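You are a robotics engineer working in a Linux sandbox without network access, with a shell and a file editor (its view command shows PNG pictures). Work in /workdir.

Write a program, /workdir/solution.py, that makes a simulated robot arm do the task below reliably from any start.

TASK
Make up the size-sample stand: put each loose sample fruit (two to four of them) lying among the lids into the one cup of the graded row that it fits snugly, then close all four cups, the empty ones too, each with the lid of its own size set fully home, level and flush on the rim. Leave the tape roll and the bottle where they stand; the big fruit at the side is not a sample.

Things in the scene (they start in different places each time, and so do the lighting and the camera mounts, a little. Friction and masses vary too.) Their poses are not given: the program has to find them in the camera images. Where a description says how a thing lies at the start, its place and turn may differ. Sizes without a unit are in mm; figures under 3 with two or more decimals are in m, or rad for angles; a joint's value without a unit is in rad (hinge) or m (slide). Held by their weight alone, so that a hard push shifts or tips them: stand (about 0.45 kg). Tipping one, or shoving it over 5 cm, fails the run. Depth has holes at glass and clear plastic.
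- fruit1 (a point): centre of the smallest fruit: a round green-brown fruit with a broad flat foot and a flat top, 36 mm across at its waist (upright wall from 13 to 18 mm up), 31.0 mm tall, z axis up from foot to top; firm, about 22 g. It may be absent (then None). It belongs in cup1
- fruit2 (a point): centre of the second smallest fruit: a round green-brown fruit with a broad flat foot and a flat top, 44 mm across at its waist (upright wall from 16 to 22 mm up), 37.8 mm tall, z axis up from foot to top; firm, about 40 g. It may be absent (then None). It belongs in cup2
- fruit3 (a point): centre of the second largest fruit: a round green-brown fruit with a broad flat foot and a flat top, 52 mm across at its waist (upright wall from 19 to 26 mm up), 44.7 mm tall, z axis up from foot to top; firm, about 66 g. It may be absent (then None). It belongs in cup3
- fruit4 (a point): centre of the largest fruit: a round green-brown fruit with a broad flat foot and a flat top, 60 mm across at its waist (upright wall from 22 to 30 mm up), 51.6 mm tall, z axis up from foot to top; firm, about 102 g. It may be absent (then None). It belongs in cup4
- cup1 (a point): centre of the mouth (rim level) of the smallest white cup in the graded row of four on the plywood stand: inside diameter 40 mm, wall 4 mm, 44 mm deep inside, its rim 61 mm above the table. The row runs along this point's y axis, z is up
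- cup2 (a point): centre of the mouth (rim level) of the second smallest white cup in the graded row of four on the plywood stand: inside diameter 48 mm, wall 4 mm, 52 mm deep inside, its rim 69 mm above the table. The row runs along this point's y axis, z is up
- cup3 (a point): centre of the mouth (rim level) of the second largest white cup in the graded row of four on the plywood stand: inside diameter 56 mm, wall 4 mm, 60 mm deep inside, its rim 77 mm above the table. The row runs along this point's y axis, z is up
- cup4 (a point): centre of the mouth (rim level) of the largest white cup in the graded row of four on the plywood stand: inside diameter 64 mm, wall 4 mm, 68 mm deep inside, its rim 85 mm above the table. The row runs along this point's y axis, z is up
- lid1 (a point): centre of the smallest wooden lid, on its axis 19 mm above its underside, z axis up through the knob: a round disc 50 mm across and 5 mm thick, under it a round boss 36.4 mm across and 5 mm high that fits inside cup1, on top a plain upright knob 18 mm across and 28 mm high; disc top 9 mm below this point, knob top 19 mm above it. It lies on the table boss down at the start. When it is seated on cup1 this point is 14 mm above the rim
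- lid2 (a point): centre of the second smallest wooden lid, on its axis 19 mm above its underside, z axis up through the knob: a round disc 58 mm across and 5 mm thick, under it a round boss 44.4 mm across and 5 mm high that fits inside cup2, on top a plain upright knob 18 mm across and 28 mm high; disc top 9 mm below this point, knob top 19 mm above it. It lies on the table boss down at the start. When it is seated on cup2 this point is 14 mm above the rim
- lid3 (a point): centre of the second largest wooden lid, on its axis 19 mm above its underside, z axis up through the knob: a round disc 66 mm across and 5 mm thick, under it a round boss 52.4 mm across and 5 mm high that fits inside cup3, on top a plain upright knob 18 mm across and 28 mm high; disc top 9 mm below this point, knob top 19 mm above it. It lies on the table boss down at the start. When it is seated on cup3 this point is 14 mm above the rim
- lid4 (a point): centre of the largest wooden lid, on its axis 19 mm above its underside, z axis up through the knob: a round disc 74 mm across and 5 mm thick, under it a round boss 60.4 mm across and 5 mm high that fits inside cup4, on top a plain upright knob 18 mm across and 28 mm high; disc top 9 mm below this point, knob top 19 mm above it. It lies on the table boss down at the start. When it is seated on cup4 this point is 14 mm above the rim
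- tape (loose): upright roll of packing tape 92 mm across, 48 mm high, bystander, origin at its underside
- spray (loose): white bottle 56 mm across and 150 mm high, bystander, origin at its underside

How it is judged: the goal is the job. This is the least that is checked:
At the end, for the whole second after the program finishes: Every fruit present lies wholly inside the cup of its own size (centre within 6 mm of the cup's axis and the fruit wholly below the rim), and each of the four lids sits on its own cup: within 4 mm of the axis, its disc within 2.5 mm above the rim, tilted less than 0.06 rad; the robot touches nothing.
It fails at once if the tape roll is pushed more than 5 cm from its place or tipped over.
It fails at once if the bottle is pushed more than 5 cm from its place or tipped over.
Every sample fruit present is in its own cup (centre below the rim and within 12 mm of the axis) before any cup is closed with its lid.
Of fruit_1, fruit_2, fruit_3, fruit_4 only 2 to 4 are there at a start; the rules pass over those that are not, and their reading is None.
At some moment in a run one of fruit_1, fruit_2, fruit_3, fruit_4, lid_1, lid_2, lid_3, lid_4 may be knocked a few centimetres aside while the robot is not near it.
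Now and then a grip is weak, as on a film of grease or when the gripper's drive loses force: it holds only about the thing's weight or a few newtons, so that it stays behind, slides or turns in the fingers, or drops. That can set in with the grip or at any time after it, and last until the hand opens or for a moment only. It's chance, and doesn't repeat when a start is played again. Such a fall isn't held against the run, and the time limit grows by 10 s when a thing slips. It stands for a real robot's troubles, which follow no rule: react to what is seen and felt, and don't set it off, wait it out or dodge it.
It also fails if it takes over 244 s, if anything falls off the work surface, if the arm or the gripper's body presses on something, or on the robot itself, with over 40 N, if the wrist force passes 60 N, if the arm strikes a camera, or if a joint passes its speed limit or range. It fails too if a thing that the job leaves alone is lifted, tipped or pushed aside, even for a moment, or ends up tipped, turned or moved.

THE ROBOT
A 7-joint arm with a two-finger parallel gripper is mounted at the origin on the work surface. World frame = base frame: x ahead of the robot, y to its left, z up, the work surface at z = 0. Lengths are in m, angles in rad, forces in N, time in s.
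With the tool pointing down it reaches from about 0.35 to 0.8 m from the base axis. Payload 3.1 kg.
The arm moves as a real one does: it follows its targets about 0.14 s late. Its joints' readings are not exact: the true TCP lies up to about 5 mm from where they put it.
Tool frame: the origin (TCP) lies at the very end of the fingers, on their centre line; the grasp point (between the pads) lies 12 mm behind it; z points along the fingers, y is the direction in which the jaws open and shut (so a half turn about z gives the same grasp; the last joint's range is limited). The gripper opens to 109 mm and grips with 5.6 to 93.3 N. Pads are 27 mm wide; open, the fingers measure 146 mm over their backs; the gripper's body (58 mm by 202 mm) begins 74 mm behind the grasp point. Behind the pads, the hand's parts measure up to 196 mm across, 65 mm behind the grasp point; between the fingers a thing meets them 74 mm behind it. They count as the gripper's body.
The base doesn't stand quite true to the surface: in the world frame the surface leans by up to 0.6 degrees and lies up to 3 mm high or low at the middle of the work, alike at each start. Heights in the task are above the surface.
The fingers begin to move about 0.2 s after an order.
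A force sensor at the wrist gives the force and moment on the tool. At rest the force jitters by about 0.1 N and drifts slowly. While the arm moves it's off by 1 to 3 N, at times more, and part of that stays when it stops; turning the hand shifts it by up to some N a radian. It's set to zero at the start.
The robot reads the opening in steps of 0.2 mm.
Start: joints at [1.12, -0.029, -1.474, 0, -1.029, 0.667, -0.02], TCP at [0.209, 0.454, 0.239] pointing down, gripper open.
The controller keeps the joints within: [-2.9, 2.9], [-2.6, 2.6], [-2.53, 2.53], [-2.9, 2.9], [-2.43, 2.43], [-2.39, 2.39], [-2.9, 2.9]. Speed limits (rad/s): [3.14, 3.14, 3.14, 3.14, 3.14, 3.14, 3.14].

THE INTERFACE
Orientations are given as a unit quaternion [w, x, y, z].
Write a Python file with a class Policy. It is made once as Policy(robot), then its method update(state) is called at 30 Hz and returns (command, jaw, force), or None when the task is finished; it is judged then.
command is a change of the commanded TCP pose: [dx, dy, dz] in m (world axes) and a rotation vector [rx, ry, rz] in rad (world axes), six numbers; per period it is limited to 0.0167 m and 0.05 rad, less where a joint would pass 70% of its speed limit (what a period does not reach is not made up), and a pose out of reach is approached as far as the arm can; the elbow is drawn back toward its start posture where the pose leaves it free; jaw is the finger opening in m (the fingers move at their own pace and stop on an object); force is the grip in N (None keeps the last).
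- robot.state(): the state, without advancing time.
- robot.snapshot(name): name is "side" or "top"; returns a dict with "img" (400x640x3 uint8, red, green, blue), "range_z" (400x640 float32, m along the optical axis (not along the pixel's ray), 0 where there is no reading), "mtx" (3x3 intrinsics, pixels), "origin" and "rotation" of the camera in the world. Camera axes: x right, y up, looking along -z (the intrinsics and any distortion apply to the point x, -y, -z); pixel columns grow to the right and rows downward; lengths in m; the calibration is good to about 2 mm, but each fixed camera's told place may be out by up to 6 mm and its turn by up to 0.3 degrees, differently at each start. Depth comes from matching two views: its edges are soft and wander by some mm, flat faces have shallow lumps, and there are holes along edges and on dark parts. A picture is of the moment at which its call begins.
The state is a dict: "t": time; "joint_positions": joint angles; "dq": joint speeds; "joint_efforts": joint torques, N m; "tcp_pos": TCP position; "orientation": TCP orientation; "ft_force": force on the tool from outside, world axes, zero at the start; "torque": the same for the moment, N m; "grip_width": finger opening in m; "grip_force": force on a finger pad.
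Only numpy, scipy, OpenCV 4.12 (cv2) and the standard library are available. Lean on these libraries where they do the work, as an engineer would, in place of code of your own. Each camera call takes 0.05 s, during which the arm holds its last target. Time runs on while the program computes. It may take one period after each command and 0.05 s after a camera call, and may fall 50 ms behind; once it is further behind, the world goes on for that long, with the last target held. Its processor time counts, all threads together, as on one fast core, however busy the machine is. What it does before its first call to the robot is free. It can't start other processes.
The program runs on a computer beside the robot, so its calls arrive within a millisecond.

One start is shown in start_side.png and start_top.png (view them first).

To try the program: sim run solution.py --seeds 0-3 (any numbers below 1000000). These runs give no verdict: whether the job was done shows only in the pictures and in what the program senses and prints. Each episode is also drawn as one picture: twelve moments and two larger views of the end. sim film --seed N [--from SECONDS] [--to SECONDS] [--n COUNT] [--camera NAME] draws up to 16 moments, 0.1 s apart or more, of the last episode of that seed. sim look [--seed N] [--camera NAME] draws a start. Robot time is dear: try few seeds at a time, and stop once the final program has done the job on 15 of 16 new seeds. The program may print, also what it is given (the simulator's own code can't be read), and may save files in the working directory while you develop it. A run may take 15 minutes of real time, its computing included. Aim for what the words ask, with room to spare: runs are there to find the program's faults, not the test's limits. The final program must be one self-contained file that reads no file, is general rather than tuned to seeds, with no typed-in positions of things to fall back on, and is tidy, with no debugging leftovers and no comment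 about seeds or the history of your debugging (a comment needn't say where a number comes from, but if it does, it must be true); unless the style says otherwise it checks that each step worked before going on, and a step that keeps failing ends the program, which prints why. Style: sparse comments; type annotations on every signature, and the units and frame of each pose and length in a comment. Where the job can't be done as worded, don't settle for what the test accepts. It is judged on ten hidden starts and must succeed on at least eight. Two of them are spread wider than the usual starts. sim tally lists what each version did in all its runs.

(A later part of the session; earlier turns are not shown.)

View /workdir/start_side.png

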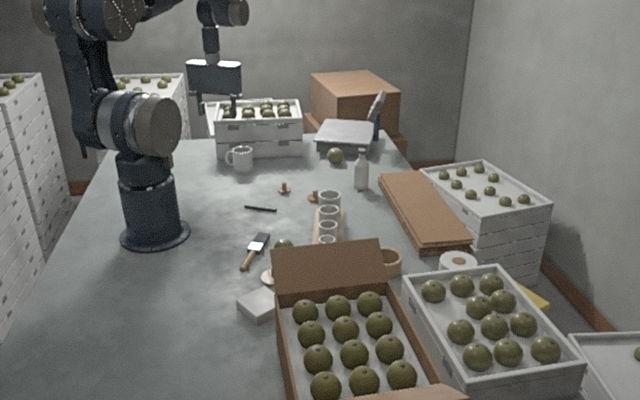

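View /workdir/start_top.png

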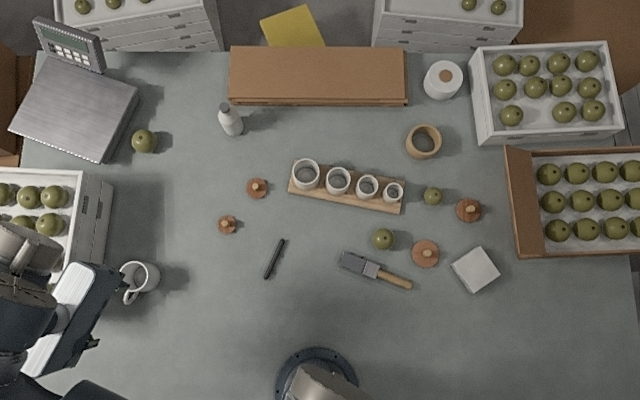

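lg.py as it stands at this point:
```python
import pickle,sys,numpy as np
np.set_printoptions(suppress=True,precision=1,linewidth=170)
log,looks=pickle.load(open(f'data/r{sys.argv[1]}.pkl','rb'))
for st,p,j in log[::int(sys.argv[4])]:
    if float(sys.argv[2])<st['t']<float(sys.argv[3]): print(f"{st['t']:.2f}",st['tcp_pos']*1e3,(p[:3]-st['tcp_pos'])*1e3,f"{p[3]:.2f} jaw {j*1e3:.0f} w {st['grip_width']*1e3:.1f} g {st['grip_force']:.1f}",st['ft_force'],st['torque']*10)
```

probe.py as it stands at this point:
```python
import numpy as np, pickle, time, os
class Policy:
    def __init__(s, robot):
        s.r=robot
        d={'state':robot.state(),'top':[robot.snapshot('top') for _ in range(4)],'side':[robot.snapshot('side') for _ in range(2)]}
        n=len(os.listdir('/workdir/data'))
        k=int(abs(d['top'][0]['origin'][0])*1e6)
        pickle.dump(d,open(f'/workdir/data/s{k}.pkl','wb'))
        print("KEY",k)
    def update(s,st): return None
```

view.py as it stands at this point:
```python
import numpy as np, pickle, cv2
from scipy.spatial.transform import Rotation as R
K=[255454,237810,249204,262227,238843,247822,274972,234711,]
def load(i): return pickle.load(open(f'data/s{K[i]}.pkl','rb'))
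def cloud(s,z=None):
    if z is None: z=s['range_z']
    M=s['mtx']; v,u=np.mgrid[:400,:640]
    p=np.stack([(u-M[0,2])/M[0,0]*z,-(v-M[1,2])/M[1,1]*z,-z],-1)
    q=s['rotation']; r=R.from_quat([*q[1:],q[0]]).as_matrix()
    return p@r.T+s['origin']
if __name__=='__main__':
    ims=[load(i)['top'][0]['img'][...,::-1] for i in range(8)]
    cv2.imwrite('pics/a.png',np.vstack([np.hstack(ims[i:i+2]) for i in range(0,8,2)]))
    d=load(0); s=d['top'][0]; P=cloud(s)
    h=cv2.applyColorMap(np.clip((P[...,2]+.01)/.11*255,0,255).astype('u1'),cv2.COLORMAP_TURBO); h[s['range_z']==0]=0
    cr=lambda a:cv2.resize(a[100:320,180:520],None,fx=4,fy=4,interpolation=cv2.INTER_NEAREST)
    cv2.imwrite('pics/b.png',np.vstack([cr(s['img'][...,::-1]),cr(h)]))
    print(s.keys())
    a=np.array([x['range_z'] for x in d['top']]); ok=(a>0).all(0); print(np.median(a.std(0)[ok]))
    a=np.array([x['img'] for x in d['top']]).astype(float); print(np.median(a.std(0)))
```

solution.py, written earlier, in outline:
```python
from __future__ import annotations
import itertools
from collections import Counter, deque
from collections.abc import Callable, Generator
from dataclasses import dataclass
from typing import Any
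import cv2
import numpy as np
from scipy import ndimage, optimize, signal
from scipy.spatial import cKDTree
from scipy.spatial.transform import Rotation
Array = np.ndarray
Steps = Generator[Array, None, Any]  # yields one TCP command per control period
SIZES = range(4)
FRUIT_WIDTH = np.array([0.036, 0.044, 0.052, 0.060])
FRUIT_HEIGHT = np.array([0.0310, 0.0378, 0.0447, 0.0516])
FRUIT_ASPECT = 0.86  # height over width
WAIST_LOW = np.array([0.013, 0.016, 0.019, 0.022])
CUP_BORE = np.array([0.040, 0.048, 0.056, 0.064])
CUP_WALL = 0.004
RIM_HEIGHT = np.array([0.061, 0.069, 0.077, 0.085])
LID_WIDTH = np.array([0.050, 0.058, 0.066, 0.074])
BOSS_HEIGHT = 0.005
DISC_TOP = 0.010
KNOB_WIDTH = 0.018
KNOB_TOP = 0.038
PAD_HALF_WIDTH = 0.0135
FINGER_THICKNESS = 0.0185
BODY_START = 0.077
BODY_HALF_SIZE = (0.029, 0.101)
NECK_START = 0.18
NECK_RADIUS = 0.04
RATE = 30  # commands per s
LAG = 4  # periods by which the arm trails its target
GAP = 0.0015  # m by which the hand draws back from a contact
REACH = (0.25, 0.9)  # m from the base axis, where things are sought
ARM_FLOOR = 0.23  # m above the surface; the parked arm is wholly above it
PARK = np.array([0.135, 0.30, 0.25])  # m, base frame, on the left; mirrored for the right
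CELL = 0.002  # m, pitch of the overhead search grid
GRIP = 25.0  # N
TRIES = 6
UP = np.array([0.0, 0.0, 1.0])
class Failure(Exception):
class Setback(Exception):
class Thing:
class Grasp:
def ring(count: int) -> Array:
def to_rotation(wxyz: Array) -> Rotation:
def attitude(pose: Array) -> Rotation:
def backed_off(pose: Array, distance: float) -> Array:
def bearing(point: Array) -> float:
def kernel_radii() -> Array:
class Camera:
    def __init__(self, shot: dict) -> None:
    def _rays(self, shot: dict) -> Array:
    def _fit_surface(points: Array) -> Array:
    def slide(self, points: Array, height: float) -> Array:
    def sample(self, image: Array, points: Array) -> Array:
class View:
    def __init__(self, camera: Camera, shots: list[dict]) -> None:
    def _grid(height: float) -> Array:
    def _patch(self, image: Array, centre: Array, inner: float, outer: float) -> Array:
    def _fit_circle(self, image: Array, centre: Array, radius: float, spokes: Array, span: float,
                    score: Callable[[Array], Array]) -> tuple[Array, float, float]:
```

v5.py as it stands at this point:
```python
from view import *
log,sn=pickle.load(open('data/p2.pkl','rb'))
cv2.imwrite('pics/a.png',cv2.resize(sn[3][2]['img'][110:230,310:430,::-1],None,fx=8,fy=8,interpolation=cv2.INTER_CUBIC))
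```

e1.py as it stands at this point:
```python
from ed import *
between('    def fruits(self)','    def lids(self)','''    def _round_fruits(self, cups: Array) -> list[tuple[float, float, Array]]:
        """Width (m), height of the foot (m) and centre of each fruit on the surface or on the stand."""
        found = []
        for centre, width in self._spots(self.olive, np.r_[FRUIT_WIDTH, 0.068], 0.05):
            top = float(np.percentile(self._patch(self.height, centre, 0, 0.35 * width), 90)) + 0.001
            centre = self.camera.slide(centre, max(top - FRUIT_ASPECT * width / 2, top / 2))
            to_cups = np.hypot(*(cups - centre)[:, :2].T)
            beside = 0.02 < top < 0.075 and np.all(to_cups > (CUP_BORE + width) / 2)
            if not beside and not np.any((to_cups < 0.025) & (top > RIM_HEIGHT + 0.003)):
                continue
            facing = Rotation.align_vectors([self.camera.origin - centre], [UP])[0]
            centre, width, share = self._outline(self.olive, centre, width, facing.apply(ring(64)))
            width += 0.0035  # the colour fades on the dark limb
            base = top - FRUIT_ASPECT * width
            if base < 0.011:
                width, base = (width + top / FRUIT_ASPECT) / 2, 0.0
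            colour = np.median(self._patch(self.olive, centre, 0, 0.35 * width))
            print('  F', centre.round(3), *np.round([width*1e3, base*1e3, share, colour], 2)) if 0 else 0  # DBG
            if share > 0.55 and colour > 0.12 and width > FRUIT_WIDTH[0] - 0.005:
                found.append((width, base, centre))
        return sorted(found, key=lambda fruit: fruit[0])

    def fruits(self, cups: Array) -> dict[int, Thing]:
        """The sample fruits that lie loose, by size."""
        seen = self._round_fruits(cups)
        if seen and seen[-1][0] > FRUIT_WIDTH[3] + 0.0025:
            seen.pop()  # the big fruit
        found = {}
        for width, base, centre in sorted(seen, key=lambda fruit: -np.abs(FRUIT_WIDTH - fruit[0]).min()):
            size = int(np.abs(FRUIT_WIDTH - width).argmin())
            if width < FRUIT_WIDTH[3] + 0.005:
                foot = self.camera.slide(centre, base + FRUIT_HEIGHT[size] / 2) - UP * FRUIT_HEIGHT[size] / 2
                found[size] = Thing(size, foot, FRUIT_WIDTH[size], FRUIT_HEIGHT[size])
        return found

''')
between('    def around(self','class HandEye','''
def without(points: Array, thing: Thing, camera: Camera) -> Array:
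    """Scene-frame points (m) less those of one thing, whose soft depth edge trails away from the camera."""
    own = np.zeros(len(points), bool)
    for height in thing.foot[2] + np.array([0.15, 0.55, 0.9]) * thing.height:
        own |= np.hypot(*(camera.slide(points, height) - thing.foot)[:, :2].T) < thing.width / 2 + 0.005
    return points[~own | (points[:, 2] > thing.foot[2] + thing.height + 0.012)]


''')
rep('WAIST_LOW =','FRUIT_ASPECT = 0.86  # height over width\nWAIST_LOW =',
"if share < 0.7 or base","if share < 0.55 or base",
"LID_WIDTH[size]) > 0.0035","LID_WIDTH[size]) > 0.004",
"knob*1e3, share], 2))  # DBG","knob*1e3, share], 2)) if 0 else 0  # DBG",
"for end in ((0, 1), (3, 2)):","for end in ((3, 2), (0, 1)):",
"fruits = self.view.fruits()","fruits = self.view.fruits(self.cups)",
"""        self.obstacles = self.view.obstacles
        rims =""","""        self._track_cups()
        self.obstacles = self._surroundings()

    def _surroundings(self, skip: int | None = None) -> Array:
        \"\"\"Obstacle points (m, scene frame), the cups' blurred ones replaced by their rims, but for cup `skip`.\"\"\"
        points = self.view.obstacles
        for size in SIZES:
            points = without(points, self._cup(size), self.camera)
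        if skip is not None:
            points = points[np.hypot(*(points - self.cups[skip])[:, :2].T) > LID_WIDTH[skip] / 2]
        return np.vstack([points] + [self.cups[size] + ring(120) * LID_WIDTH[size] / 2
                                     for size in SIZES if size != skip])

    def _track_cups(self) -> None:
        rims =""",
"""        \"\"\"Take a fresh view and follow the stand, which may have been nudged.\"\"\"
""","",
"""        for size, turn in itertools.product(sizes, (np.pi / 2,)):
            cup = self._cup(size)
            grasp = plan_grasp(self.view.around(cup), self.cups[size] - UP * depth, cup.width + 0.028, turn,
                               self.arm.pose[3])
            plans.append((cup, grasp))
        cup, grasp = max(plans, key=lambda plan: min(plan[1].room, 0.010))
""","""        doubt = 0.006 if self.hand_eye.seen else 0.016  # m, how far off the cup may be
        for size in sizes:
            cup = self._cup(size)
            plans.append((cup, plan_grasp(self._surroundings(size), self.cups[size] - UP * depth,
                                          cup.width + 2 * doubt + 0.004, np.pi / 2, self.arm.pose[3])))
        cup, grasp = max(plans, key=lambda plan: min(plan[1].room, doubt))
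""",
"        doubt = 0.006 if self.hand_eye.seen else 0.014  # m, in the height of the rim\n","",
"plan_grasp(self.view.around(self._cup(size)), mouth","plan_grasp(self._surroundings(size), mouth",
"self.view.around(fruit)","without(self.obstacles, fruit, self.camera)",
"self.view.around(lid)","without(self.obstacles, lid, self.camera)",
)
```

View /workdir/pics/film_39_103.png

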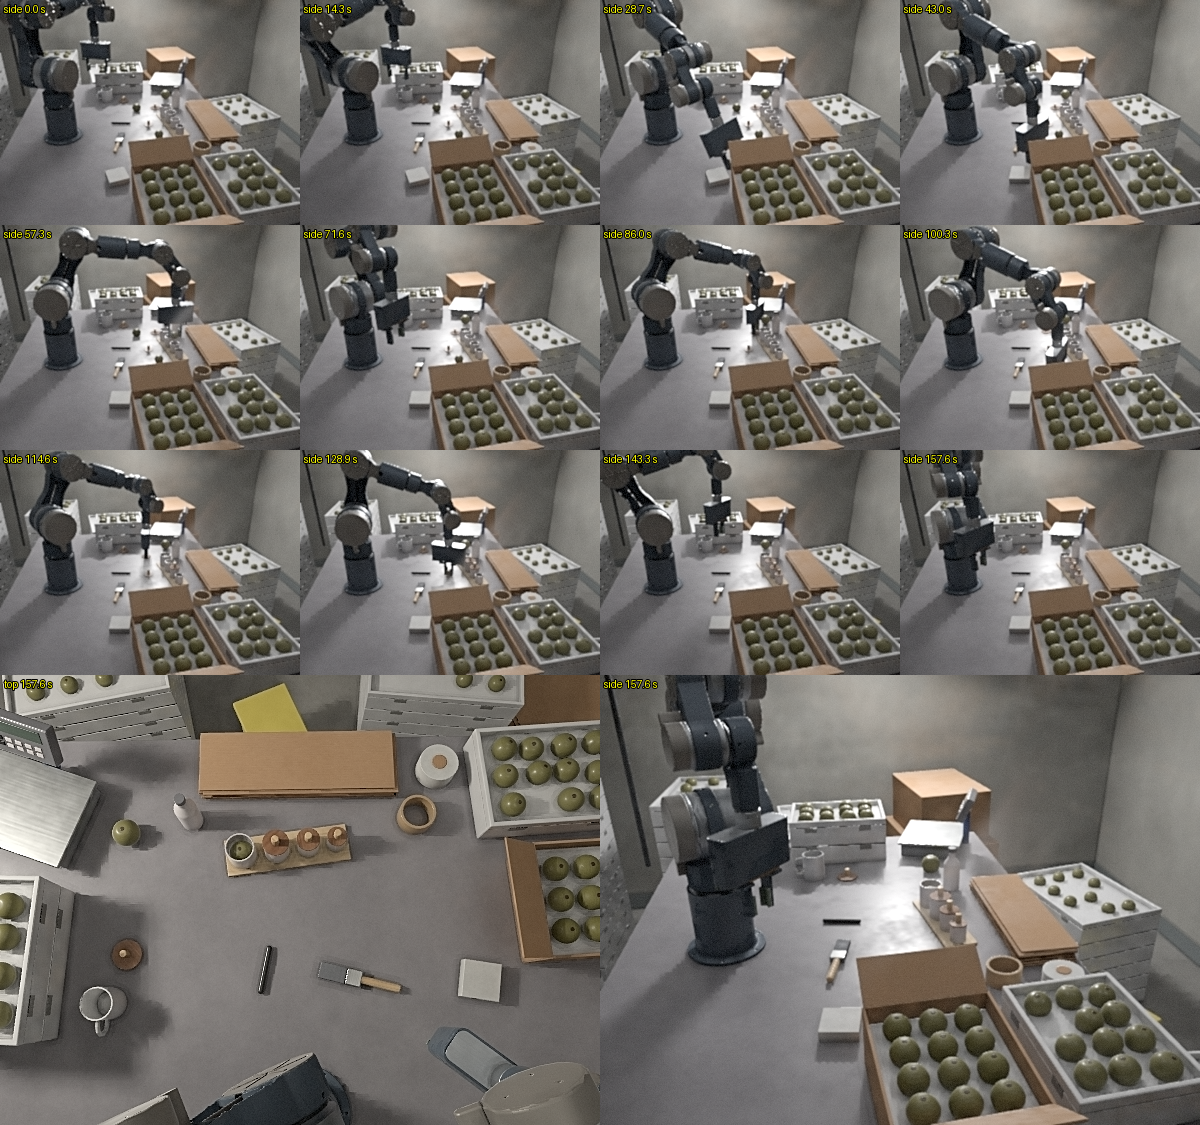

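```bash
cd /workdir; sim film --seed 103 --from 27 --to 44 --n 16 --camera side; sim look --seed 103 --camera top; sed -i 's/s.bad=False;/s.bad=True;/; s/; s.bad=False//' rec.txt; (cat solution_dbg.py rec.txt; echo STOP=48) > dbg.py; sim run dbg.py --seeds 103; ls -t pics | head -4
```

```text
picture: /workdir/pics/part_3_103.png
picture: /workdir/pics/look_1.png
seed 103: ran (49.32 s, 1.4 s of it while the program computed)
  peaks (forces smoothed over 0.04 s; joint_speed as a share of its limit): {'wrist_N': 10.75, 'joint_speed': 0.69}
  printed:
    KEY 258528
      make up [-3.6 -6.  -9.5  0.5 -0.2  0.1]
    3.1 feeling for cup 4
      cup 3 15
      grip 72.1 -0.4 [ 0.1  0.2 -0.3] 10.0 [-0.1 -0.2 -0.2]
      grip 72.3 -0.4 [-0.1 -0.5  0.3] 10.0 [-0.2 -0.1 -0.1]
      offset [ -1.16 -11.89   2.03]
    14.9 feeling for cup 1
      cup 0 8
      grip 47.6 -0.6 [-0.5  0.4  0.3] 10.0 [ 0.2 -0.3 -0.1]
      grip 47.8 -0.2 [ 0.1 -0.4 -0.3] 10.0 [-0.1 -0.1 -0.1]
      offset [ -2.78 -12.08   3.22]
    26.3 placing fruit 1
       [ 0.388 -0.452  0.015 -0.536 -0.65 ] 13
      grip 34.7 -0.4 [-0.2  0.4  0.4] 25.0 [-0.  -0.  -0.2]
      make up [ 0.6  5.2 -1.1  1.5  2.9 -1.3]
    44.6 placing fruit 1
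       [ 0.373 -0.311  0.009 -0.695  0.   ] 43
seed 103 drawn, picture: /workdir/pics/film_40_103.png
1 run
film_40_103.png
look_1.png
part_3_103.png
film_39_103.png
```

View /workdir/pics/part_3_103.png

View /workdir/pics/look_1.png

```bash
cd /workdir; ls data/l258528*; python3 lg.py 258528 28 43 8 | cut -c1-130
```

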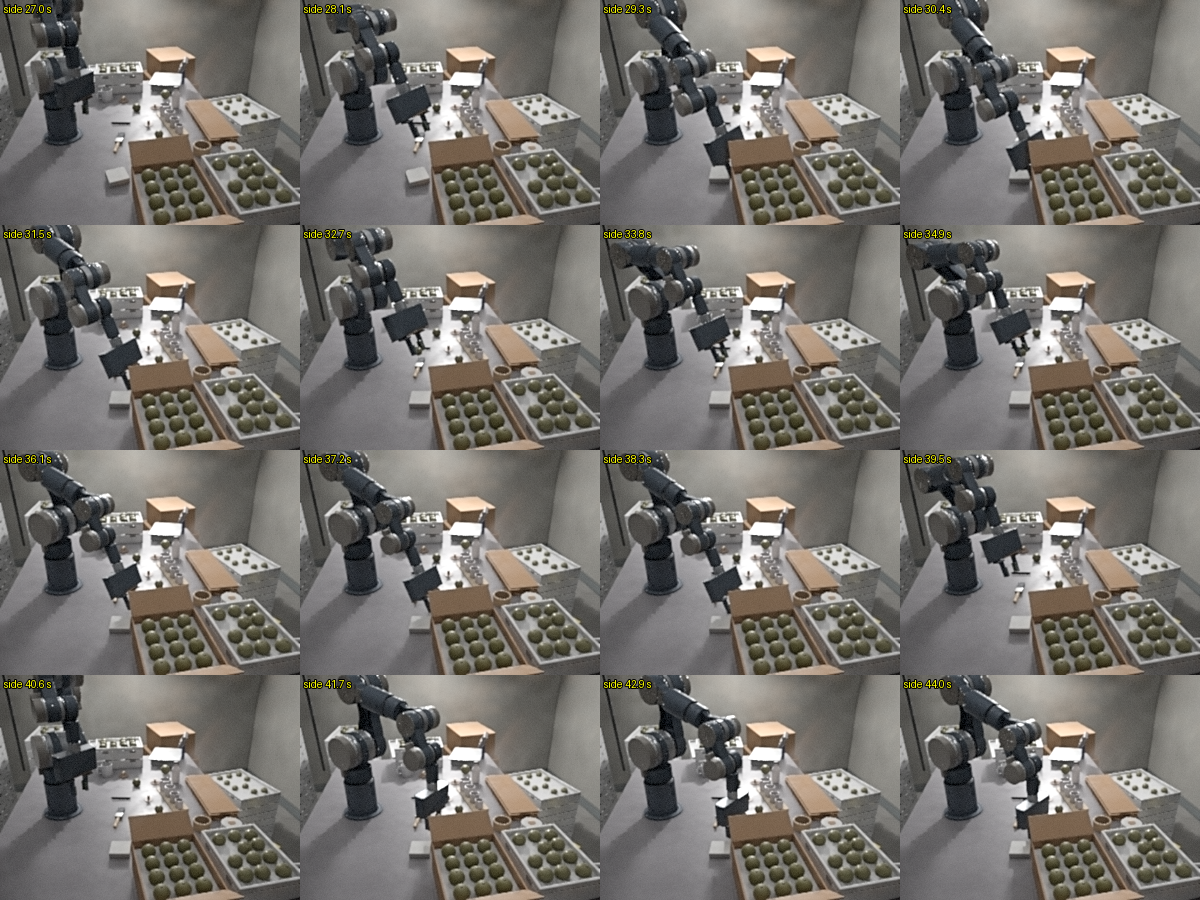

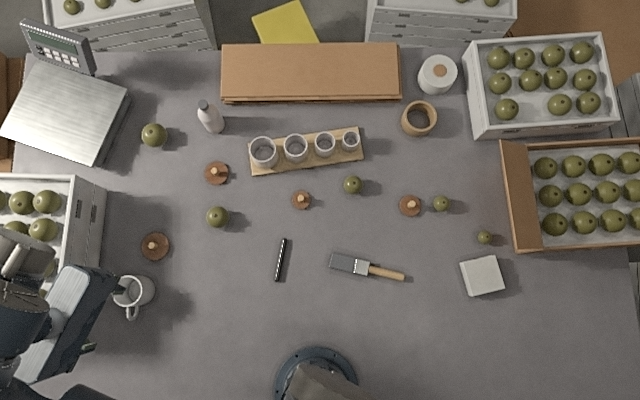

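```text
data/l258528_000.pkl
data/l258528_001.pkl
data/l258528_014.pkl
data/l258528_026.pkl
data/l258528_044.pkl
28.02 [ 212.9 -358.5  245. ] [ 17.5 -14.1  -4.7] -0.54 jaw 62 w 62.0 g 0.0 [-3.2 -1.4 -0.6] [3.3 7.9 0.3]
28.29 [ 237.4 -380.9  228.2] [ 22.2  -9.7 -26.4] -0.54 jaw 62 w 62.0 g 0.0 [-2.8 -1.1  0.1] [4.1 9.7 0. ]
28.56 [ 269.7 -397.5  185.4] [ 19.3 -10.6 -28.8] -0.54 jaw 62 w 62.0 g 0.0 [-1.9 -0.6  0.5] [4.2 9.6 0.2]
28.82 [ 299.  -414.8  139.7] [ 19.5 -10.8 -28.2] -0.54 jaw 62 w 62.0 g 0.0 [-2.1 -0.8  0.7] [4.3 9.6 0.2]
29.09 [ 328.5 -431.3   93.3] [ 19.5 -11.8 -27. ] -0.54 jaw 62 w 62.0 g 0.0 [-1.5 -0.7 -0.5] [4.1 9.6 0.1]
29.36 [ 357.  -447.7   48.8] [ 11.7  -7.7 -14. ] -0.54 jaw 62 w 62.0 g 0.0 [-1.7 -1.9 -1.3] [3.9 9.4 0.2]
29.62 [ 367.9 -453.7   31.9] [ 1.6 -2.1  1.6] -0.54 jaw 62 w 62.0 g 0.0 [-2.  -1.1 -1. ] [4.3 9.8 0.4]
29.89 [ 369.6 -456.8   34.3] [ 2.3 -0.5 -4.5] -0.54 jaw 62 w 62.0 g 0.0 [-2.7 -1.2  0. ] [4.4 9.8 0.3]
30.16 [ 373.5 -457.8   27.7] [ 2.3 -1.7 -3.8] -0.54 jaw 62 w 62.0 g 0.0 [-2.4 -1.3 -0.5] [4.3 9.7 0.2]
30.43 [ 377.4 -460.3   21.7] [ 2.2 -1.5 -3.8] -0.54 jaw 62 w 62.0 g 0.0 [-2.6 -1.2 -0.6] [4.1 9.8 0.1]
30.69 [ 381.3 -462.7   15.8] [ 1.8 -1.2 -3.1] -0.54 jaw 62 w 62.0 g 0.0 [-2.2 -1.3 -0.6] [4.2 9.7 0.2]
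30.96 [ 383.1 -463.4   12.8] [-0.  -0.4  0. ] -0.54 jaw 0 w 62.0 g 0.0 [-2.3 -1.3 -0.4] [4.1 9.7 0.3]
31.23 [ 383.1 -463.8   13. ] [-0.  -0.1 -0.2] -0.54 jaw 0 w 36.9 g 0.0 [-2.2 -1.  -0.2] [4.2 9.4 0.3]
31.49 [ 383.  -463.9   13. ] [-1.7  1.1  2.4] -0.54 jaw 0 w 34.7 g 25.0 [-2.1 -1.1 -0.8] [4.3 9.9 0.1]
31.76 [ 376.9 -458.4   23. ] [-11.6   5.1  17. ] -0.54 jaw 0 w 34.7 g 25.0 [-0.9 -1.4 -0.6] [ 4.8 10.   0.4]
32.02 [ 358.9 -449.5   53.1] [-12.6   7.4  16. ] -0.54 jaw 0 w 34.7 g 25.0 [-2.1 -1.  -0.1] [4.3 9.8 0.1]
32.29 [ 339.9 -438.    82.2] [-12.6   7.2  15.9] -0.54 jaw 0 w 34.7 g 25.0 [-2.7 -1.2 -0.7] [4.3 9.9 0.1]
32.56 [ 320.8 -426.7  111.2] [-12.5   7.1  15.8] -0.54 jaw 0 w 34.7 g 25.0 [-2.3 -0.9 -0.1] [4.3 9.8 0. ]
32.83 [ 301.8 -415.3  140.2] [-12.4   7.   15.8] -0.54 jaw 0 w 34.7 g 25.0 [-2.  -0.4 -0.6] [4.4 9.9 0.2]
33.09 [ 282.6 -403.1  168. ] [-12.2   6.1  17.1] -0.54 jaw 0 w 34.7 g 25.0 [-2.5 -1.4 -0.2] [4.1 9.8 0.1]
33.36 [ 262.7 -392.   196.5] [-11.3   6.3  17.6] -0.54 jaw 0 w 34.7 g 25.0 [-2.8 -1.3 -0.8] [ 4.2 10.  -0. ]
33.62 [ 243.7 -380.9  225.5] [-9.3  5.3 10.9] -0.54 jaw 0 w 34.7 g 25.0 [-2.5 -1.  -0. ] [4.4 9.6 0.1]
33.89 [ 231.8 -375.8  231.4] [ -0.    1.7 -22.1] -0.54 jaw 0 w 34.7 g 25.0 [-2.4 -0.9  1.7] [3.9 9.1 0.1]
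34.16 [ 232.4 -372.8  194.2] [ -0.6  -1.2 -21.4] -0.54 jaw 0 w 34.7 g 25.0 [-1.8 -0.7 -0.4] [4.1 9.6 0.2]
34.42 [ 232.  -373.8  158.5] [ -0.2  -0.2 -22.2] -0.54 jaw 0 w 34.7 g 25.0 [-2.7 -0.9 -0.4] [4.3 9.8 0.2]
34.69 [ 231.8 -374.3  122.4] [ -0.    0.3 -22.4] -0.54 jaw 0 w 34.7 g 25.0 [-2.  -1.  -0.5] [4.2 9.8 0.2]
34.96 [ 231.8 -372.8   87.9] [ 5.6 13.8 -8.3] -0.54 jaw 0 w 34.7 g 25.0 [-2.4 -2.3 -1.7] [ 3.7 10.4 -0.5]
35.23 [ 240.9 -348.    79.1] [ 9.2 23.   0.1] -0.54 jaw 0 w 34.7 g 25.0 [-1.8 -1.4 -0.9] [ 4.   9.9 -0.1]
35.49 [ 253.3 -316.2   79. ] [ 9.4 24.9 -3.7] -0.54 jaw 0 w 34.7 g 25.0 [-1.6 -1.6 -0.4] [4.5 9.6 0.2]
35.76 [ 266.  -286.8   73.7] [ 6.3 21.3 -0.9] -0.54 jaw 0 w 34.7 g 25.0 [-1.4 -0.8 -0.5] [5.1 9.7 0.6]
36.02 [ 270.8 -269.2   81.6] [ 2.3  5.8 24.3] -0.54 jaw 0 w 34.7 g 25.0 [-1.4 -0.9 -1.1] [4.6 9.8 0.4]
36.29 [ 271.8 -271.5  119.5] [ 1.3  8.1 22.8] -0.54 jaw 0 w 34.7 g 25.0 [-2.3 -1.  -0.9] [4.4 9.8 0.2]
36.56 [ 272.6 -271.9  156.4] [ 1.5  7.9 19.2] -0.54 jaw 0 w 34.7 g 25.0 [-2.5 -1.4 -0.8] [4.5 9.8 0.3]
36.83 [ 278.1 -276.   177.5] [ 10.5   3.5 -15.5] -0.54 jaw 0 w 34.7 g 25.0 [-3.6 -1.1  1. ] [4.  9.5 0. ]
37.09 [ 294.8 -285.8  152.3] [ 12.8   1.9 -19.4] -0.54 jaw 0 w 34.7 g 25.0 [-2.2 -1.1 -0.4] [4.5 9.7 0.3]
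37.36 [ 313.6 -296.8  122.9] [ 12.9   1.7 -19. ] -0.54 jaw 0 w 34.7 g 25.0 [-2.6 -0.4 -0.8] [4.4 9.8 0.2]
37.62 [ 332.4 -308.    93.6] [ 13.1   1.7 -18.8] -0.54 jaw 0 w 34.7 g 25.0 [-1.8 -1.1 -0.1] [4.4 9.8 0.2]
37.89 [ 351.2 -319.4   64.3] [ 13.2   1.8 -18.4] -0.54 jaw 0 w 34.7 g 25.0 [-2.2 -1.2  0.2] [4.5 9.8 0.3]
38.16 [ 367.4 -328.5   37.6] [ 5.8  5.8 -5. ] -0.54 jaw 0 w 34.7 g 25.0 [-1.8 -1.2 -1.8] [4.5 9.8 0.1]
38.42 [ 372.1 -328.9   33.1] [ 1.1  6.1 -0.6] -0.54 jaw 0 w 34.7 g 25.0 [-2.  -1.  -0.8] [4.5 9.8 0.3]
38.69 [ 372.6 -328.5   33.9] [ 0.6  5.8 -1.4] -0.54 jaw 0 w 34.7 g 25.0 [-2.2 -1.1 -0.4] [4.4 9.9 0.2]
38.96 [ 372.6 -328.1   33.7] [ 0.6  5.3 -1.2] -0.54 jaw 0 w 34.7 g 25.0 [-2.4 -1.1 -0.6] [ 4.2 10.   0.3]
39.23 [ 372.6 -328.    33.6] [ 0.6  5.2 -1.2] -0.54 jaw 0 w 34.7 g 25.0 [-2.2 -1.1 -0.5] [ 4.3 10.   0.1]
39.49 [ 372.6 -328.    33.6] [ 0.6  5.2 -1.1] -0.54 jaw 0 w 34.7 g 25.0 [-2.  -1.1 -0.5] [4.3 9.9 0.2]
39.76 [ 372.6 -328.    33.6] [ 0.6  5.2 -1.1] -0.54 jaw 0 w 34.7 g 25.0 [-2.3 -0.9 -0.5] [ 4.3 10.   0.2]
40.02 [ 373.4 -322.5   32.3] [-0.2 -0.3  0.2] -0.54 jaw 0 w 34.7 g 25.0 [-2.  -0.1 -0.5] [4.8 9.8 0.5]
40.29 [ 373.2 -322.6   30.5] [-0.  -0.2 -2.8] -0.54 jaw 0 w 34.7 g 25.0 [-2.4 -0.9 -0.9] [4.6 9.9 0.3]
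40.56 [ 373.3 -323.2   26.4] [-0.1  0.4 -3.4] -0.54 jaw 0 w 34.7 g 25.0 [-2.3 -1.2 -0.7] [4.3 9.8 0.1]
40.83 [ 373.2 -323.    21.2] [ 0.   0.2 -2.9] -0.54 jaw 0 w 34.7 g 25.0 [-1.9 -1.1 -0.4] [4.3 9.9 0.1]
41.09 [ 373.2 -323.    16.5] [ 0.   0.2 -2.9] -0.54 jaw 0 w 34.7 g 25.0 [-2.1 -1.3 -0.8] [4.4 9.8 0.1]
41.36 [ 373.8 -323.4   13.1] [-0.6  0.7  3.1] -0.54 jaw 0 w 34.7 g 25.0 [-5.3  1.1 13.5] [-1.4 -0.7  0.8]
41.62 [ 372.7 -322.4   14.4] [ 0.5 -0.4  0.3] -0.54 jaw 62 w 34.7 g 25.0 [-2.3 -1.  -1. ] [ 4.5 10.3  0.1]
41.89 [ 373.  -323.2   14.6] [0.2 0.4 0. ] -0.54 jaw 62 w 60.0 g 0.0 [-2.1 -1.1 -0.2] [4.2 9.7 0.1]
42.16 [ 373.1 -323.1   14.7] [-0.5  0.7  0.8] -0.54 jaw 62 w 62.0 g 0.0 [-2.  -1.2 -0.3] [4.1 9.6 0.1]
42.42 [ 368.1 -316.7   21.9] [-15.2   6.   23.8] -0.54 jaw 62 w 62.0 g 0.0 [-1.5 -1.4 -1.8] [4.3 9.9 0.2]
42.69 [ 343.1 -302.9   63.7] [-19.7   9.6  27.1] -0.54 jaw 62 w 62.0 g 0.0 [-2.  -1.7 -0.2] [4.  9.7 0.1]
42.96 [ 313.5 -285.1  108.5] [-19.6   9.4  27.5] -0.54 jaw 62 w 62.0 g 0.0 [-2.8 -0.8 -0.9] [3.9 9.7 0.1]
```

```bash
cd /workdir; cat > v7.py <<'E'
from solution_dbg import *
import pickle,glob
ims=[]
for f in sorted(glob.glob('data/l258528*'))[1:]:
    shots,cups=pickle.load(open(f,'rb')); ims.append(np.mean([s['img'] for s in shots],0)[180:320,400:560,::-1].astype('u1'))
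cv2.imwrite('pics/a.png',cv2.resize(np.hstack(ims),None,fx=3,fy=3,interpolation=cv2.INTER_CUBIC))
import solution_dbg,re
src=open('solution_dbg.py').read().replace(" if 0 else 0",""); exec(src)
c=Camera(shots[0]); v=View(c,shots); v.lids(cups[:0]); print(v._spots(v.orange,LID_WIDTH,.03))
shots,cups=pickle.load(open('data/l258528_026.pkl','rb')); v=View(c,shots); o=v.obstacles; b=o[np.hypot(o[:,0]-.29,o[:,1]+.44)<.07]; print(b.min(0),b.max(0),np.median(b[:,2]))
print(v._patch(v.orange,np.array([.39,.43,.01]),0,.06).mean(0))
E
python3 v7.py; sim film --seed 103 --from 28.4 --to 31.4 --n 16 --camera side
```

View /workdir/pics/a.png

```text
  L 3 [0.374 0.441 0.   ] 78.98 33.71 0.86
  L 1 [ 0.487 -0.295  0.   ] 59.42 32.38 0.75
  L 0 [0.496 0.043 0.   ] 52.41 34.6 0.73
  L 2 [0.576 0.279 0.   ] 67.6 37.03 0.73
[(array([ 0.28 , -0.206,  0.015]), np.float64(0.05)), (array([ 0.298, -0.156,  0.015]), np.float64(0.05)), (array([ 0.372, -0.568,  0.015]), np.float64(0.074)), (array([0.372, 0.438, 0.015]), np.float64(0.074)), (array([ 0.45 , -0.566,  0.015]), np.float64(0.074)), (array([ 0.488, -0.292,  0.015]), np.float64(0.058)), (array([ 0.496, -0.64 ,  0.015]), np.float64(0.058)), (array([0.496, 0.044, 0.015]), np.float64(0.05)), (array([ 0.528, -0.562,  0.015]), np.float64(0.074)), (array([ 0.562, -0.562,  0.015]), np.float64(0.074)), (array([0.574, 0.278, 0.015]), np.float64(0.066)), (array([ 0.576, -0.64 ,  0.015]), np.float64(0.066)), (array([0.584, 0.176, 0.015]), np.float64(0.05)), (array([0.596, 0.106, 0.015]), np.float64(0.05)), (array([0.608, 0.026, 0.015]), np.float64(0.058)), (array([ 0.618, -0.554,  0.015]), np.float64(0.074)), (array([ 0.62 , -0.054,  0.015]), np.float64(0.058)), (array([ 0.622, -0.1  ,  0.015]), np.float64(0.05)), (array([ 0.696, -0.268,  0.015]), np.float64(0.05)), (array([ 0.762, -0.308,  0.015]), np.float64(0.05)), (array([ 0.796, -0.132,  0.015]), np.float64(0.05)), (array([ 0.796, -0.076,  0.015]), np.float64(0.05)), (array([ 0.796, -0.034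,  0.015]), np.float64(0.05)), (array([0.796, 0.008, 0.015]), np.float64(0.05)), (array([0.796, 0.074, 0.015]), np.float64(0.05)), (array([0.796, 0.17 , 0.015]), np.float64(0.05)), (array([ 0.798, -0.228,  0.015]), np.float64(0.05)), (array([0.798, 0.124, 0.015]), np.float64(0.05)), (array([0.81 , 0.24 , 0.015]), np.float64(0.074)), (array([ 0.844, -0.23 ,  0.015]), np.float64(0.05))]
[ 0.2268398  -0.49965367  0.00519598] [ 0.35788628 -0.37962803  0.1959585 ] 0.028677046
[0.25426146 0.21985562 0.12297904 0.07454078 0.00950039]
picture: /workdir/pics/part_4_103.png
```

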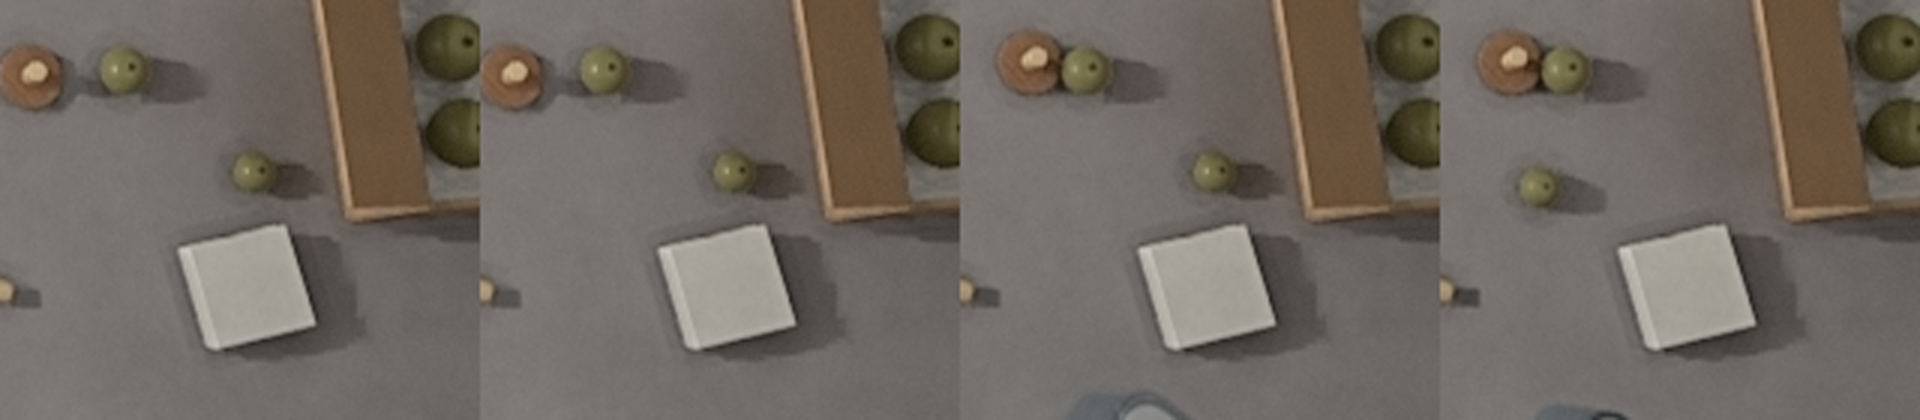

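```bash
cd /workdir; cat > t7.py <<'E'
from solution import *
import pickle,glob
np.set_printoptions(precision=3,suppress=True)
class Rb:
    def __init__(s,sh): s.sh=sh; s.i=0
    def state(s): return pickle.load(open('data/s255454.pkl','rb'))['state']
    def snapshot(s,n): s.i+=1; return s.sh[s.i%3]
for f in sorted(glob.glob('data/l258528*'))[:4]:
    shots,cups=pickle.load(open(f,'rb')); P=Policy(Rb(shots)); P._look(); c=P.camera
    px=[(1152,246),(1245,225),(1275,325),(1178,348)]
    C=np.array([c.slide(c.origin+c.rays[int(round(180+v/3-.33)),int(round(400+(u-960)/3-.33))],.03) for u,v in px])
    t=np.linspace(0,1,40)[:,None]; E=np.vstack([C[i]*(1-t)+C[(i+1)%4]*t for i in range(4)]); B=np.vstack([E*[1,1,k] for k in (1,.8,.6,.4)])
    x=P.view.fruits(P.cups)[0]; o=without(P.obstacles,x,c)
    print(f,x.foot,C[1])
    for tilt in (0,.25,-.25,.45,-.45,.65,-.65):
        for op in (.062,.05):
            g=plan_grasp(o,x.foot+UP*.009,op,0,-.5,tilt,.006); print('   ',tilt,op,round(g.pose[3],2),'seen',round(g.room*1e3),'box',round(room(B,g.pose,op)*1e3),end=' |')
        print()
E
python3 t7.py
```

```text
data/l258528_000.pkl [ 0.385 -0.45   0.   ] [ 0.335 -0.469  0.03 ]
    0 0.062 -0.8 seen -39 box 7 |    0 0.05 -0.8 seen -39 box 9 |
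    0.25 0.062 0.25 seen -33 box 36 |    0.25 0.05 0.25 seen -33 box 36 |
    -0.25 0.062 -1.45 seen -1 box 2 |    -0.25 0.05 -1.52 seen 0 box 7 |
    0.45 0.062 0.84 seen -23 box 11 |    0.45 0.05 0.84 seen -23 box 14 |
    -0.45 0.062 -0.73 seen 8 box 4 |    -0.45 0.05 -0.73 seen 10 box 5 |
    0.65 0.062 0.84 seen -4 box 10 |    0.65 0.05 0.84 seen -4 box 15 |
    -0.65 0.062 -0.54 seen 14 box 8 |    -0.65 0.05 -0.54 seen 14 box 8 |
data/l258528_001.pkl [ 0.385 -0.45   0.   ] [ 0.335 -0.469  0.03 ]
    0 0.062 -0.47 seen -39 box 22 |    0 0.05 -0.47 seen -39 box 22 |
    0.25 0.062 0.32 seen -33 box 33 |    0.25 0.05 0.32 seen -33 box 34 |
    -0.25 0.062 -1.45 seen -1 box 2 |    -0.25 0.05 -1.45 seen 1 box 8 |
    0.45 0.062 0.84 seen -24 box 11 |    0.45 0.05 0.84 seen -24 box 14 |
    -0.45 0.062 -0.73 seen 8 box 4 |    -0.45 0.05 -0.8 seen 10 box 5 |
    0.65 0.062 0.84 seen -4 box 11 |    0.65 0.05 0.84 seen -4 box 16 |
    -0.65 0.062 -0.54 seen 14 box 8 |    -0.65 0.05 -0.54 seen 15 box 8 |
data/l258528_014.pkl [ 0.385 -0.45   0.   ] [ 0.335 -0.469  0.03 ]
    0 0.062 -0.67 seen -39 box 14 |    0 0.05 -0.67 seen -39 box 14 |
    0.25 0.062 0.32 seen -33 box 33 |    0.25 0.05 0.32 seen -33 box 34 |
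    -0.25 0.062 -1.52 seen -2 box 2 |    -0.25 0.05 -1.52 seen 0 box 8 |
    0.45 0.062 0.84 seen -25 box 11 |    0.45 0.05 0.84 seen -25 box 14 |
    -0.45 0.062 -0.73 seen 8 box 4 |    -0.45 0.05 -0.8 seen 9 box 5 |
    0.65 0.062 0.84 seen -7 box 11 |    0.65 0.05 0.84 seen -7 box 16 |
    -0.65 0.062 -0.54 seen 15 box 8 |    -0.65 0.05 -0.54 seen 15 box 8 |
data/l258528_026.pkl [ 0.385 -0.45   0.   ] [ 0.335 -0.469  0.03 ]
    0 0.062 -0.8 seen -38 box 7 |    0 0.05 -0.8 seen -38 box 9 |
    0.25 0.062 0.31 seen -33 box 33 |    0.25 0.05 0.31 seen -33 box 33 |
    -0.25 0.062 -1.39 seen -3 box 3 |    -0.25 0.05 -1.52 seen 1 box 7 |
    0.45 0.062 0.84 seen -24 box 11 |    0.45 0.05 0.84 seen -24 box 14 |
    -0.45 0.062 -0.73 seen 6 box 4 |    -0.45 0.05 -0.73 seen 8 box 5 |
    0.65 0.062 0.84 seen -6 box 11 |    0.65 0.05 0.84 seen -6 box 16 |
    -0.65 0.062 -0.54 seen 13 box 8 |    -0.65 0.05 -0.54 seen 14 box 8 |
```

```bash
cd /workdir; sim run probe.py --seeds 24-63 | grep KEY | awk '{printf "%s,",$2}' > keys2.txt; python3 - <<'E'
s=open('view.py').read(); i=s.index(']\ndef load'); open('view.py','w').write(s[:i]+open('keys2.txt').read()+s[i:])
E
cat > t8.py <<'E'
from solution import *
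from view import load
import pickle,glob
S=[(i,load(i)['top'][:3]) for i in range(64)]+[(f[6:-4],pickle.load(open(f,'rb'))[0]) for f in ['data/l258528_026.pkl','data/l269715_190.pkl','data/l268980_139.pkl','data/l269789_124.pkl']]
L=[];F=[]
for i,sh in S:
    c=Camera(sh[0]); v=View(c,sh); shade=cv2.GaussianBlur(v.grey,None,1.5)+.02
    for ce,w in v._spots(v.orange,LID_WIDTH,.07):
        base=float(np.median(v._patch(v.height,ce,w/2-.009,w/2-.004)))-.01; base=base if base>.007 else 0
        if base>.1: continue
        r=[v._outline(v.orange*shade**p,c.slide(ce,base+.0075),w,ring(64)) for p in (0,.5,1)]
        knob=np.percentile(v._patch(v.height,np.r_[r[1][0][:2],base+.03],0,.008),80)-base
        L.append([base,knob,*[x[1] for x in r],*[x[2] for x in r],np.median(v._patch(v.orange,r[1][0],.012,.02)),*ce[:2]])
    for ce,w in v._spots(v.olive,np.r_[FRUIT_WIDTH,.068],.05):
        top=float(np.percentile(v._patch(v.height,ce,0,.35*w),90))
        if not .018<top<.075: continue
        sp=Rotation.align_vectors([c.origin-ce],[UP])[0].apply(ring(64)); ce=c.slide(ce,top/2)
        r=[v._outline(v.olive*shade**p,ce,w,sp) for p in (0,.5,1)]
        F.append([top,*[x[1] for x in r],*[x[2] for x in r],np.median(v._patch(v.olive,r[1][0],0,.35*w)),*ce[:2],*(r[0][0]-r[1][0])[:2],i if isinstance(i,int) else -1])
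pickle.dump((np.array(L),np.array(F)),open('lf.pkl','wb'))
E
python3 t8.py; cat > t9.py <<'E'
import pickle,numpy as np
np.set_printoptions(precision=3,suppress=True,linewidth=160)
L,F=pickle.load(open('lf.pkl','rb'))
ok=(L[:,1]>.016)&(L[:,3]>.04); print('rejected'); print(L[~ok][:30]); l=L[ok]; W=np.array([50,58,66,74]); k=abs(l[:,3:4]*1e3-W).argmin(1); e=l[:,2:5]*1e3-W[k][:,None]; t=l[:,0]==0
print(np.bincount(k[t]),e[t].mean(0),e[t].std(0),e[t].min(0),e[t].max(0),l[t,5:9].min(0)); print('elev',np.c_[e[~t],l[~t,5:8]])
f=F[F[:,7]>.125]; print(F[(F[:,7]<=.125)&(F[:,7]>.09)])
for p in range(3):
  for a in (1,.5):
    b=[3.5,4,4.5][p]; g=a*(f[:,1+p]*1e3+b)+(1-a)*(f[:,0]*1e3+1)/.86; g0=(f[:,2]*1e3+4+(f[:,0]*1e3+1)/.86)/2; k=abs(g0[:,None]-[25,36,44,52,60,68]).argmin(1)
    print(p,a,[(int((k==j).sum()),g[k==j].min().round(1).item(),g[k==j].max().round(1).item()) for j in range(1,6)],np.percentile(f[:,4+p],[0,2,10]))
print(f[k==0]); print(f[np.argsort(f[:,7])[:8]])
E
python3 t9.py
```

```text
rejected
[[ 0.031  0.016  0.045  0.058  0.058  0.375  0.484  0.453  0.215  0.792  0.244]
 [ 0.032  0.016  0.05   0.053  0.044  0.469  0.359  0.375  0.264  0.798 -0.242]
 [ 0.032  0.016  0.051  0.054  0.049  0.516  0.453  0.406  0.274  0.8    0.234]
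 [ 0.031  0.015  0.047  0.051  0.051  0.531  0.547  0.547  0.26   0.792 -0.236]
 [ 0.035  0.013  0.066  0.067  0.061  0.453  0.453  0.344  0.249  0.802  0.234]
 [ 0.035  0.016  0.064  0.066  0.068  0.438  0.406  0.391  0.247  0.804  0.226]
 [ 0.032  0.015  0.059  0.057  0.058  0.438  0.547  0.484  0.243  0.8   -0.242]
 [ 0.     0.038  0.036  0.035  0.03   0.359  0.297  0.562  0.197  0.728 -0.306]
 [ 0.033  0.013  0.055  0.054  0.06   0.438  0.438  0.391  0.224  0.806  0.234]
 [ 0.03   0.015  0.051  0.051  0.051  0.469  0.484  0.531  0.242  0.794 -0.24 ]
 [ 0.035  0.013  0.057  0.057  0.056  0.469  0.469  0.453  0.25   0.794 -0.23 ]
 [ 0.033  0.014  0.07   0.07   0.068  0.391  0.375  0.391  0.237  0.8    0.23 ]
 [ 0.034  0.016  0.068  0.063  0.062  0.422  0.516  0.438  0.245  0.806  0.236]
 [ 0.034  0.014  0.053  0.057  0.058  0.469  0.5    0.406  0.253  0.802 -0.236]
 [ 0.031  0.014  0.054  0.055  0.054  0.547  0.484  0.516  0.248  0.796 -0.242]
 [ 0.032  0.015  0.072  0.073  0.074  0.375  0.375  0.391  0.235  0.802  0.23 ]
 [ 0.     0.018  0.04   0.03   0.025  0.344  0.312  0.391  0.155  0.29  -0.132]
 [ 0.033  0.014  0.051  0.046  0.052  0.438  0.391  0.406  0.21   0.798 -0.242]
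 [ 0.031  0.016  0.066  0.064  0.063  0.516  0.516  0.516  0.253  0.804  0.232]
 [ 0.032  0.014  0.041  0.047  0.049  0.469  0.438  0.594  0.244  0.788 -0.24 ]
 [ 0.034  0.012  0.061  0.062  0.062  0.438  0.5    0.438  0.242  0.792  0.23 ]
 [ 0.032  0.015  0.052  0.055  0.057  0.516  0.469  0.312  0.277  0.8    0.234]]
[66 65 66 65] [ 0.458  0.025 -0.521] [1.197 0.933 0.686] [-2.306 -2.233 -1.889] [5.3   4.776 4.24 ] [0.688 0.688 0.672 0.17 ]
elev [[-2.814 -2.39   4.023  0.484  0.422  0.344]
 [-5.504 -2.953 -1.707  0.391  0.422  0.438]
 [-6.293 -3.986  3.25   0.516  0.391  0.5  ]
 [ 2.456  1.701  0.841  0.438  0.516  0.453]
 [-3.913 -3.772 -1.439  0.469  0.531  0.484]
 [-5.419  0.674 -4.32   0.438  0.406  0.5  ]
 [-4.14  -3.428 -4.116  0.359  0.406  0.406]
 [ 1.307 -0.871 -1.176  0.344  0.469  0.438]
 [-3.418  0.39   0.367  0.453  0.484  0.391]
 [-0.677 -0.475 -0.215  0.531  0.484  0.562]
 [ 0.486  0.666  0.15   0.453  0.453  0.469]
 [ 1.208  0.231  2.122  0.516  0.547  0.531]
 [ 4.126  1.654  0.804  0.359  0.469  0.469]
 [-2.87   2.089 -2.198  0.406  0.312  0.438]
 [-3.035 -3.216 -1.911  0.453  0.469  0.375]
 [-1.951 -4.933  2.626  0.438  0.453  0.406]
 [-3.188 -7.17  -8.199  0.438  0.469  0.484]
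 [ 0.045  0.37   0.333  0.484  0.469  0.438]
 [-9.621 -2.046 -8.608  0.359  0.438  0.375]
 [ 2.274 -2.184 -0.589  0.422  0.391  0.438]
 [ 1.843  2.042  1.586  0.453  0.469  0.438]
 [-2.908 -3.14  -1.012  0.531  0.547  0.469]
 [-0.133  1.053  0.995  0.469  0.406  0.391]
 [-3.047 -2.887 -3.068  0.484  0.531  0.469]
 [-5.573 -5.715 -7.342  0.516  0.516  0.438]
 [ 2.684 -1.743  1.849  0.391  0.297  0.359]
 [ 2.841  1.998  1.241  0.438  0.469  0.438]
 [-2.942 -3.066 -3.52   0.5    0.406  0.406]
 [-1.75  -2.164 -2.474  0.5    0.531  0.516]
 [-4.313 -6.145 -4.032  0.438  0.5    0.484]
 [-1.299 -0.087  1.009  0.75   0.75   0.719]
 [-1.72  -0.853 -0.327  0.703  0.828  0.875]
 [-2.089 -1.429 -0.972  0.906  0.953  0.953]
 [-1.65  -1.04  -0.762  0.875  0.906  0.938]
 [-2.997 -2.213 -0.741  0.875  0.844  0.844]
 [-0.991 -0.799  0.011  0.844  0.859  0.766]
 [-3.638 -2.192 -1.048  0.734  0.766  0.688]
 [-2.849 -1.773 -1.634  0.688  0.766  0.703]
 [-2.118 -1.651 -1.172  0.672  0.828  0.75 ]
 [-8.398 -3.009 -2.087  0.516  0.469  0.453]]
[[ 0.023  0.032  0.032  0.031  0.484  0.453  0.484  0.11   0.675 -0.15   0.     0.    19.   ]
 [ 0.03   0.027  0.028  0.028  0.547  0.531  0.531  0.105  0.686 -0.072 -0.    -0.    19.   ]
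 [ 0.025  0.031  0.031  0.031  0.438  0.453  0.484  0.11   0.667 -0.08   0.     0.    23.   ]
 [ 0.031  0.033  0.034  0.032  0.5    0.453  0.391  0.111  0.68   0.008  0.    -0.    23.   ]
 [ 0.018  0.025  0.02   0.019  0.391  0.516  0.359  0.123  0.326 -0.217 -0.    -0.003 31.   ]
 [ 0.033  0.027  0.022  0.02   0.625  0.578  0.688  0.118  0.466 -0.416 -0.001  0.001 31.   ]
 [ 0.031  0.023  0.021  0.017  0.578  0.609  1.     0.108  0.52   0.422 -0.     0.    31.   ]
 [ 0.021  0.023  0.021  0.024  0.438  0.531  0.391  0.114  0.698  0.12  -0.002  0.001 32.   ]
 [ 0.02   0.028  0.029  0.029  0.562  0.562  0.547  0.116  0.67   0.177  0.    -0.    33.   ]
 [ 0.033  0.024  0.023  0.02   0.531  0.578  0.703  0.097  0.552 -0.401  0.     0.001 51.   ]
 [ 0.019  0.032  0.031  0.025  0.453  0.297  0.344  0.12   0.28  -0.191  0.     0.    59.   ]
 [ 0.035  0.026  0.022  0.019  0.562  0.625  0.656  0.111  0.541 -0.433 -0.001  0.001 59.   ]
 [ 0.036  0.024  0.024  0.024  0.453  0.516  0.578  0.114  0.661  0.118  0.     0.    -1.   ]
 [ 0.038  0.029  0.026  0.026  0.516  0.609  0.656  0.116  0.605 -0.084 -0.     0.003 -1.   ]
 [ 0.024  0.031  0.031  0.031  0.516  0.484  0.453  0.104  0.623  0.004 -0.     0.    -1.   ]]
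0 1 [(49, 35.1, 38.7), (51, 42.0, 47.1), (52, 49.2, 53.7), (52, 47.0, 64.3), (68, 63.1, 73.1)] [0.328 0.469 0.641]
0 0.5 [(49, 33.2, 39.2), (51, 42.0, 46.4), (52, 50.7, 53.9), (52, 57.1, 63.4), (68, 65.2, 71.0)] [0.328 0.469 0.641]
1 1 [(49, 35.1, 38.9), (51, 42.6, 46.4), (52, 49.9, 53.3), (52, 47.8, 62.1), (68, 64.1, 72.6)] [0.422 0.508 0.681]
1 0.5 [(49, 33.4, 39.5), (51, 42.3, 46.5), (52, 51.1, 54.2), (52, 57.5, 62.7), (68, 65.8, 70.5)] [0.422 0.508 0.681]
2 1 [(49, 35.0, 39.4), (51, 42.9, 46.1), (52, 49.9, 53.9), (52, 48.4, 61.0), (68, 65.6, 70.2)] [0.391 0.586 0.703]
2 0.5 [(49, 33.7, 39.7), (51, 42.5, 46.5), (52, 50.5, 54.4), (52, 57.3, 63.0), (68, 66.6, 70.6)] [0.391 0.586 0.703]
[[ 0.02   0.022  0.03   0.033  0.656  0.547  0.531  0.138  0.664 -0.006  0.004  0.002 20.   ]
 [ 0.021  0.027  0.024  0.024  0.453  0.438  0.438  0.127  0.308 -0.185 -0.002  0.001 46.   ]
 [ 0.018  0.029  0.027  0.022  0.328  0.422  0.547  0.127  0.318 -0.125  0.001  0.001 46.   ]
 [ 0.023  0.021  0.026  0.035  0.453  0.422  0.391  0.141  0.705 -0.018  0.001  0.003 46.   ]
 [ 0.021  0.029  0.027  0.027  0.438  0.469  0.469  0.146  0.714 -0.185 -0.     0.    46.   ]]
[[ 0.021  0.027  0.024  0.024  0.453  0.438  0.438  0.127  0.308 -0.185 -0.002  0.001 46.   ]
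 [ 0.018  0.029  0.027  0.022  0.328  0.422  0.547  0.127  0.318 -0.125  0.001  0.001 46.   ]
 [ 0.059  0.064  0.065  0.065  0.625  0.641  0.656  0.128  0.675  0.484 -0.    -0.    13.   ]
 [ 0.02   0.022  0.03   0.033  0.656  0.547  0.531  0.138  0.664 -0.006  0.004  0.002 20.   ]
 [ 0.023  0.021  0.026  0.035  0.453  0.422  0.391  0.141  0.705 -0.018  0.001  0.003 46.   ]
 [ 0.021  0.029  0.027  0.027  0.438  0.469  0.469  0.146  0.714 -0.185 -0.     0.    46.   ]
 [ 0.058  0.067  0.064  0.064  0.609  0.734  0.75   0.15   0.695  0.474  0.001  0.003 60.   ]
 [ 0.058  0.064  0.064  0.063  0.719  0.719  0.656  0.15   0.659  0.479  0.    -0.    15.   ]]
```

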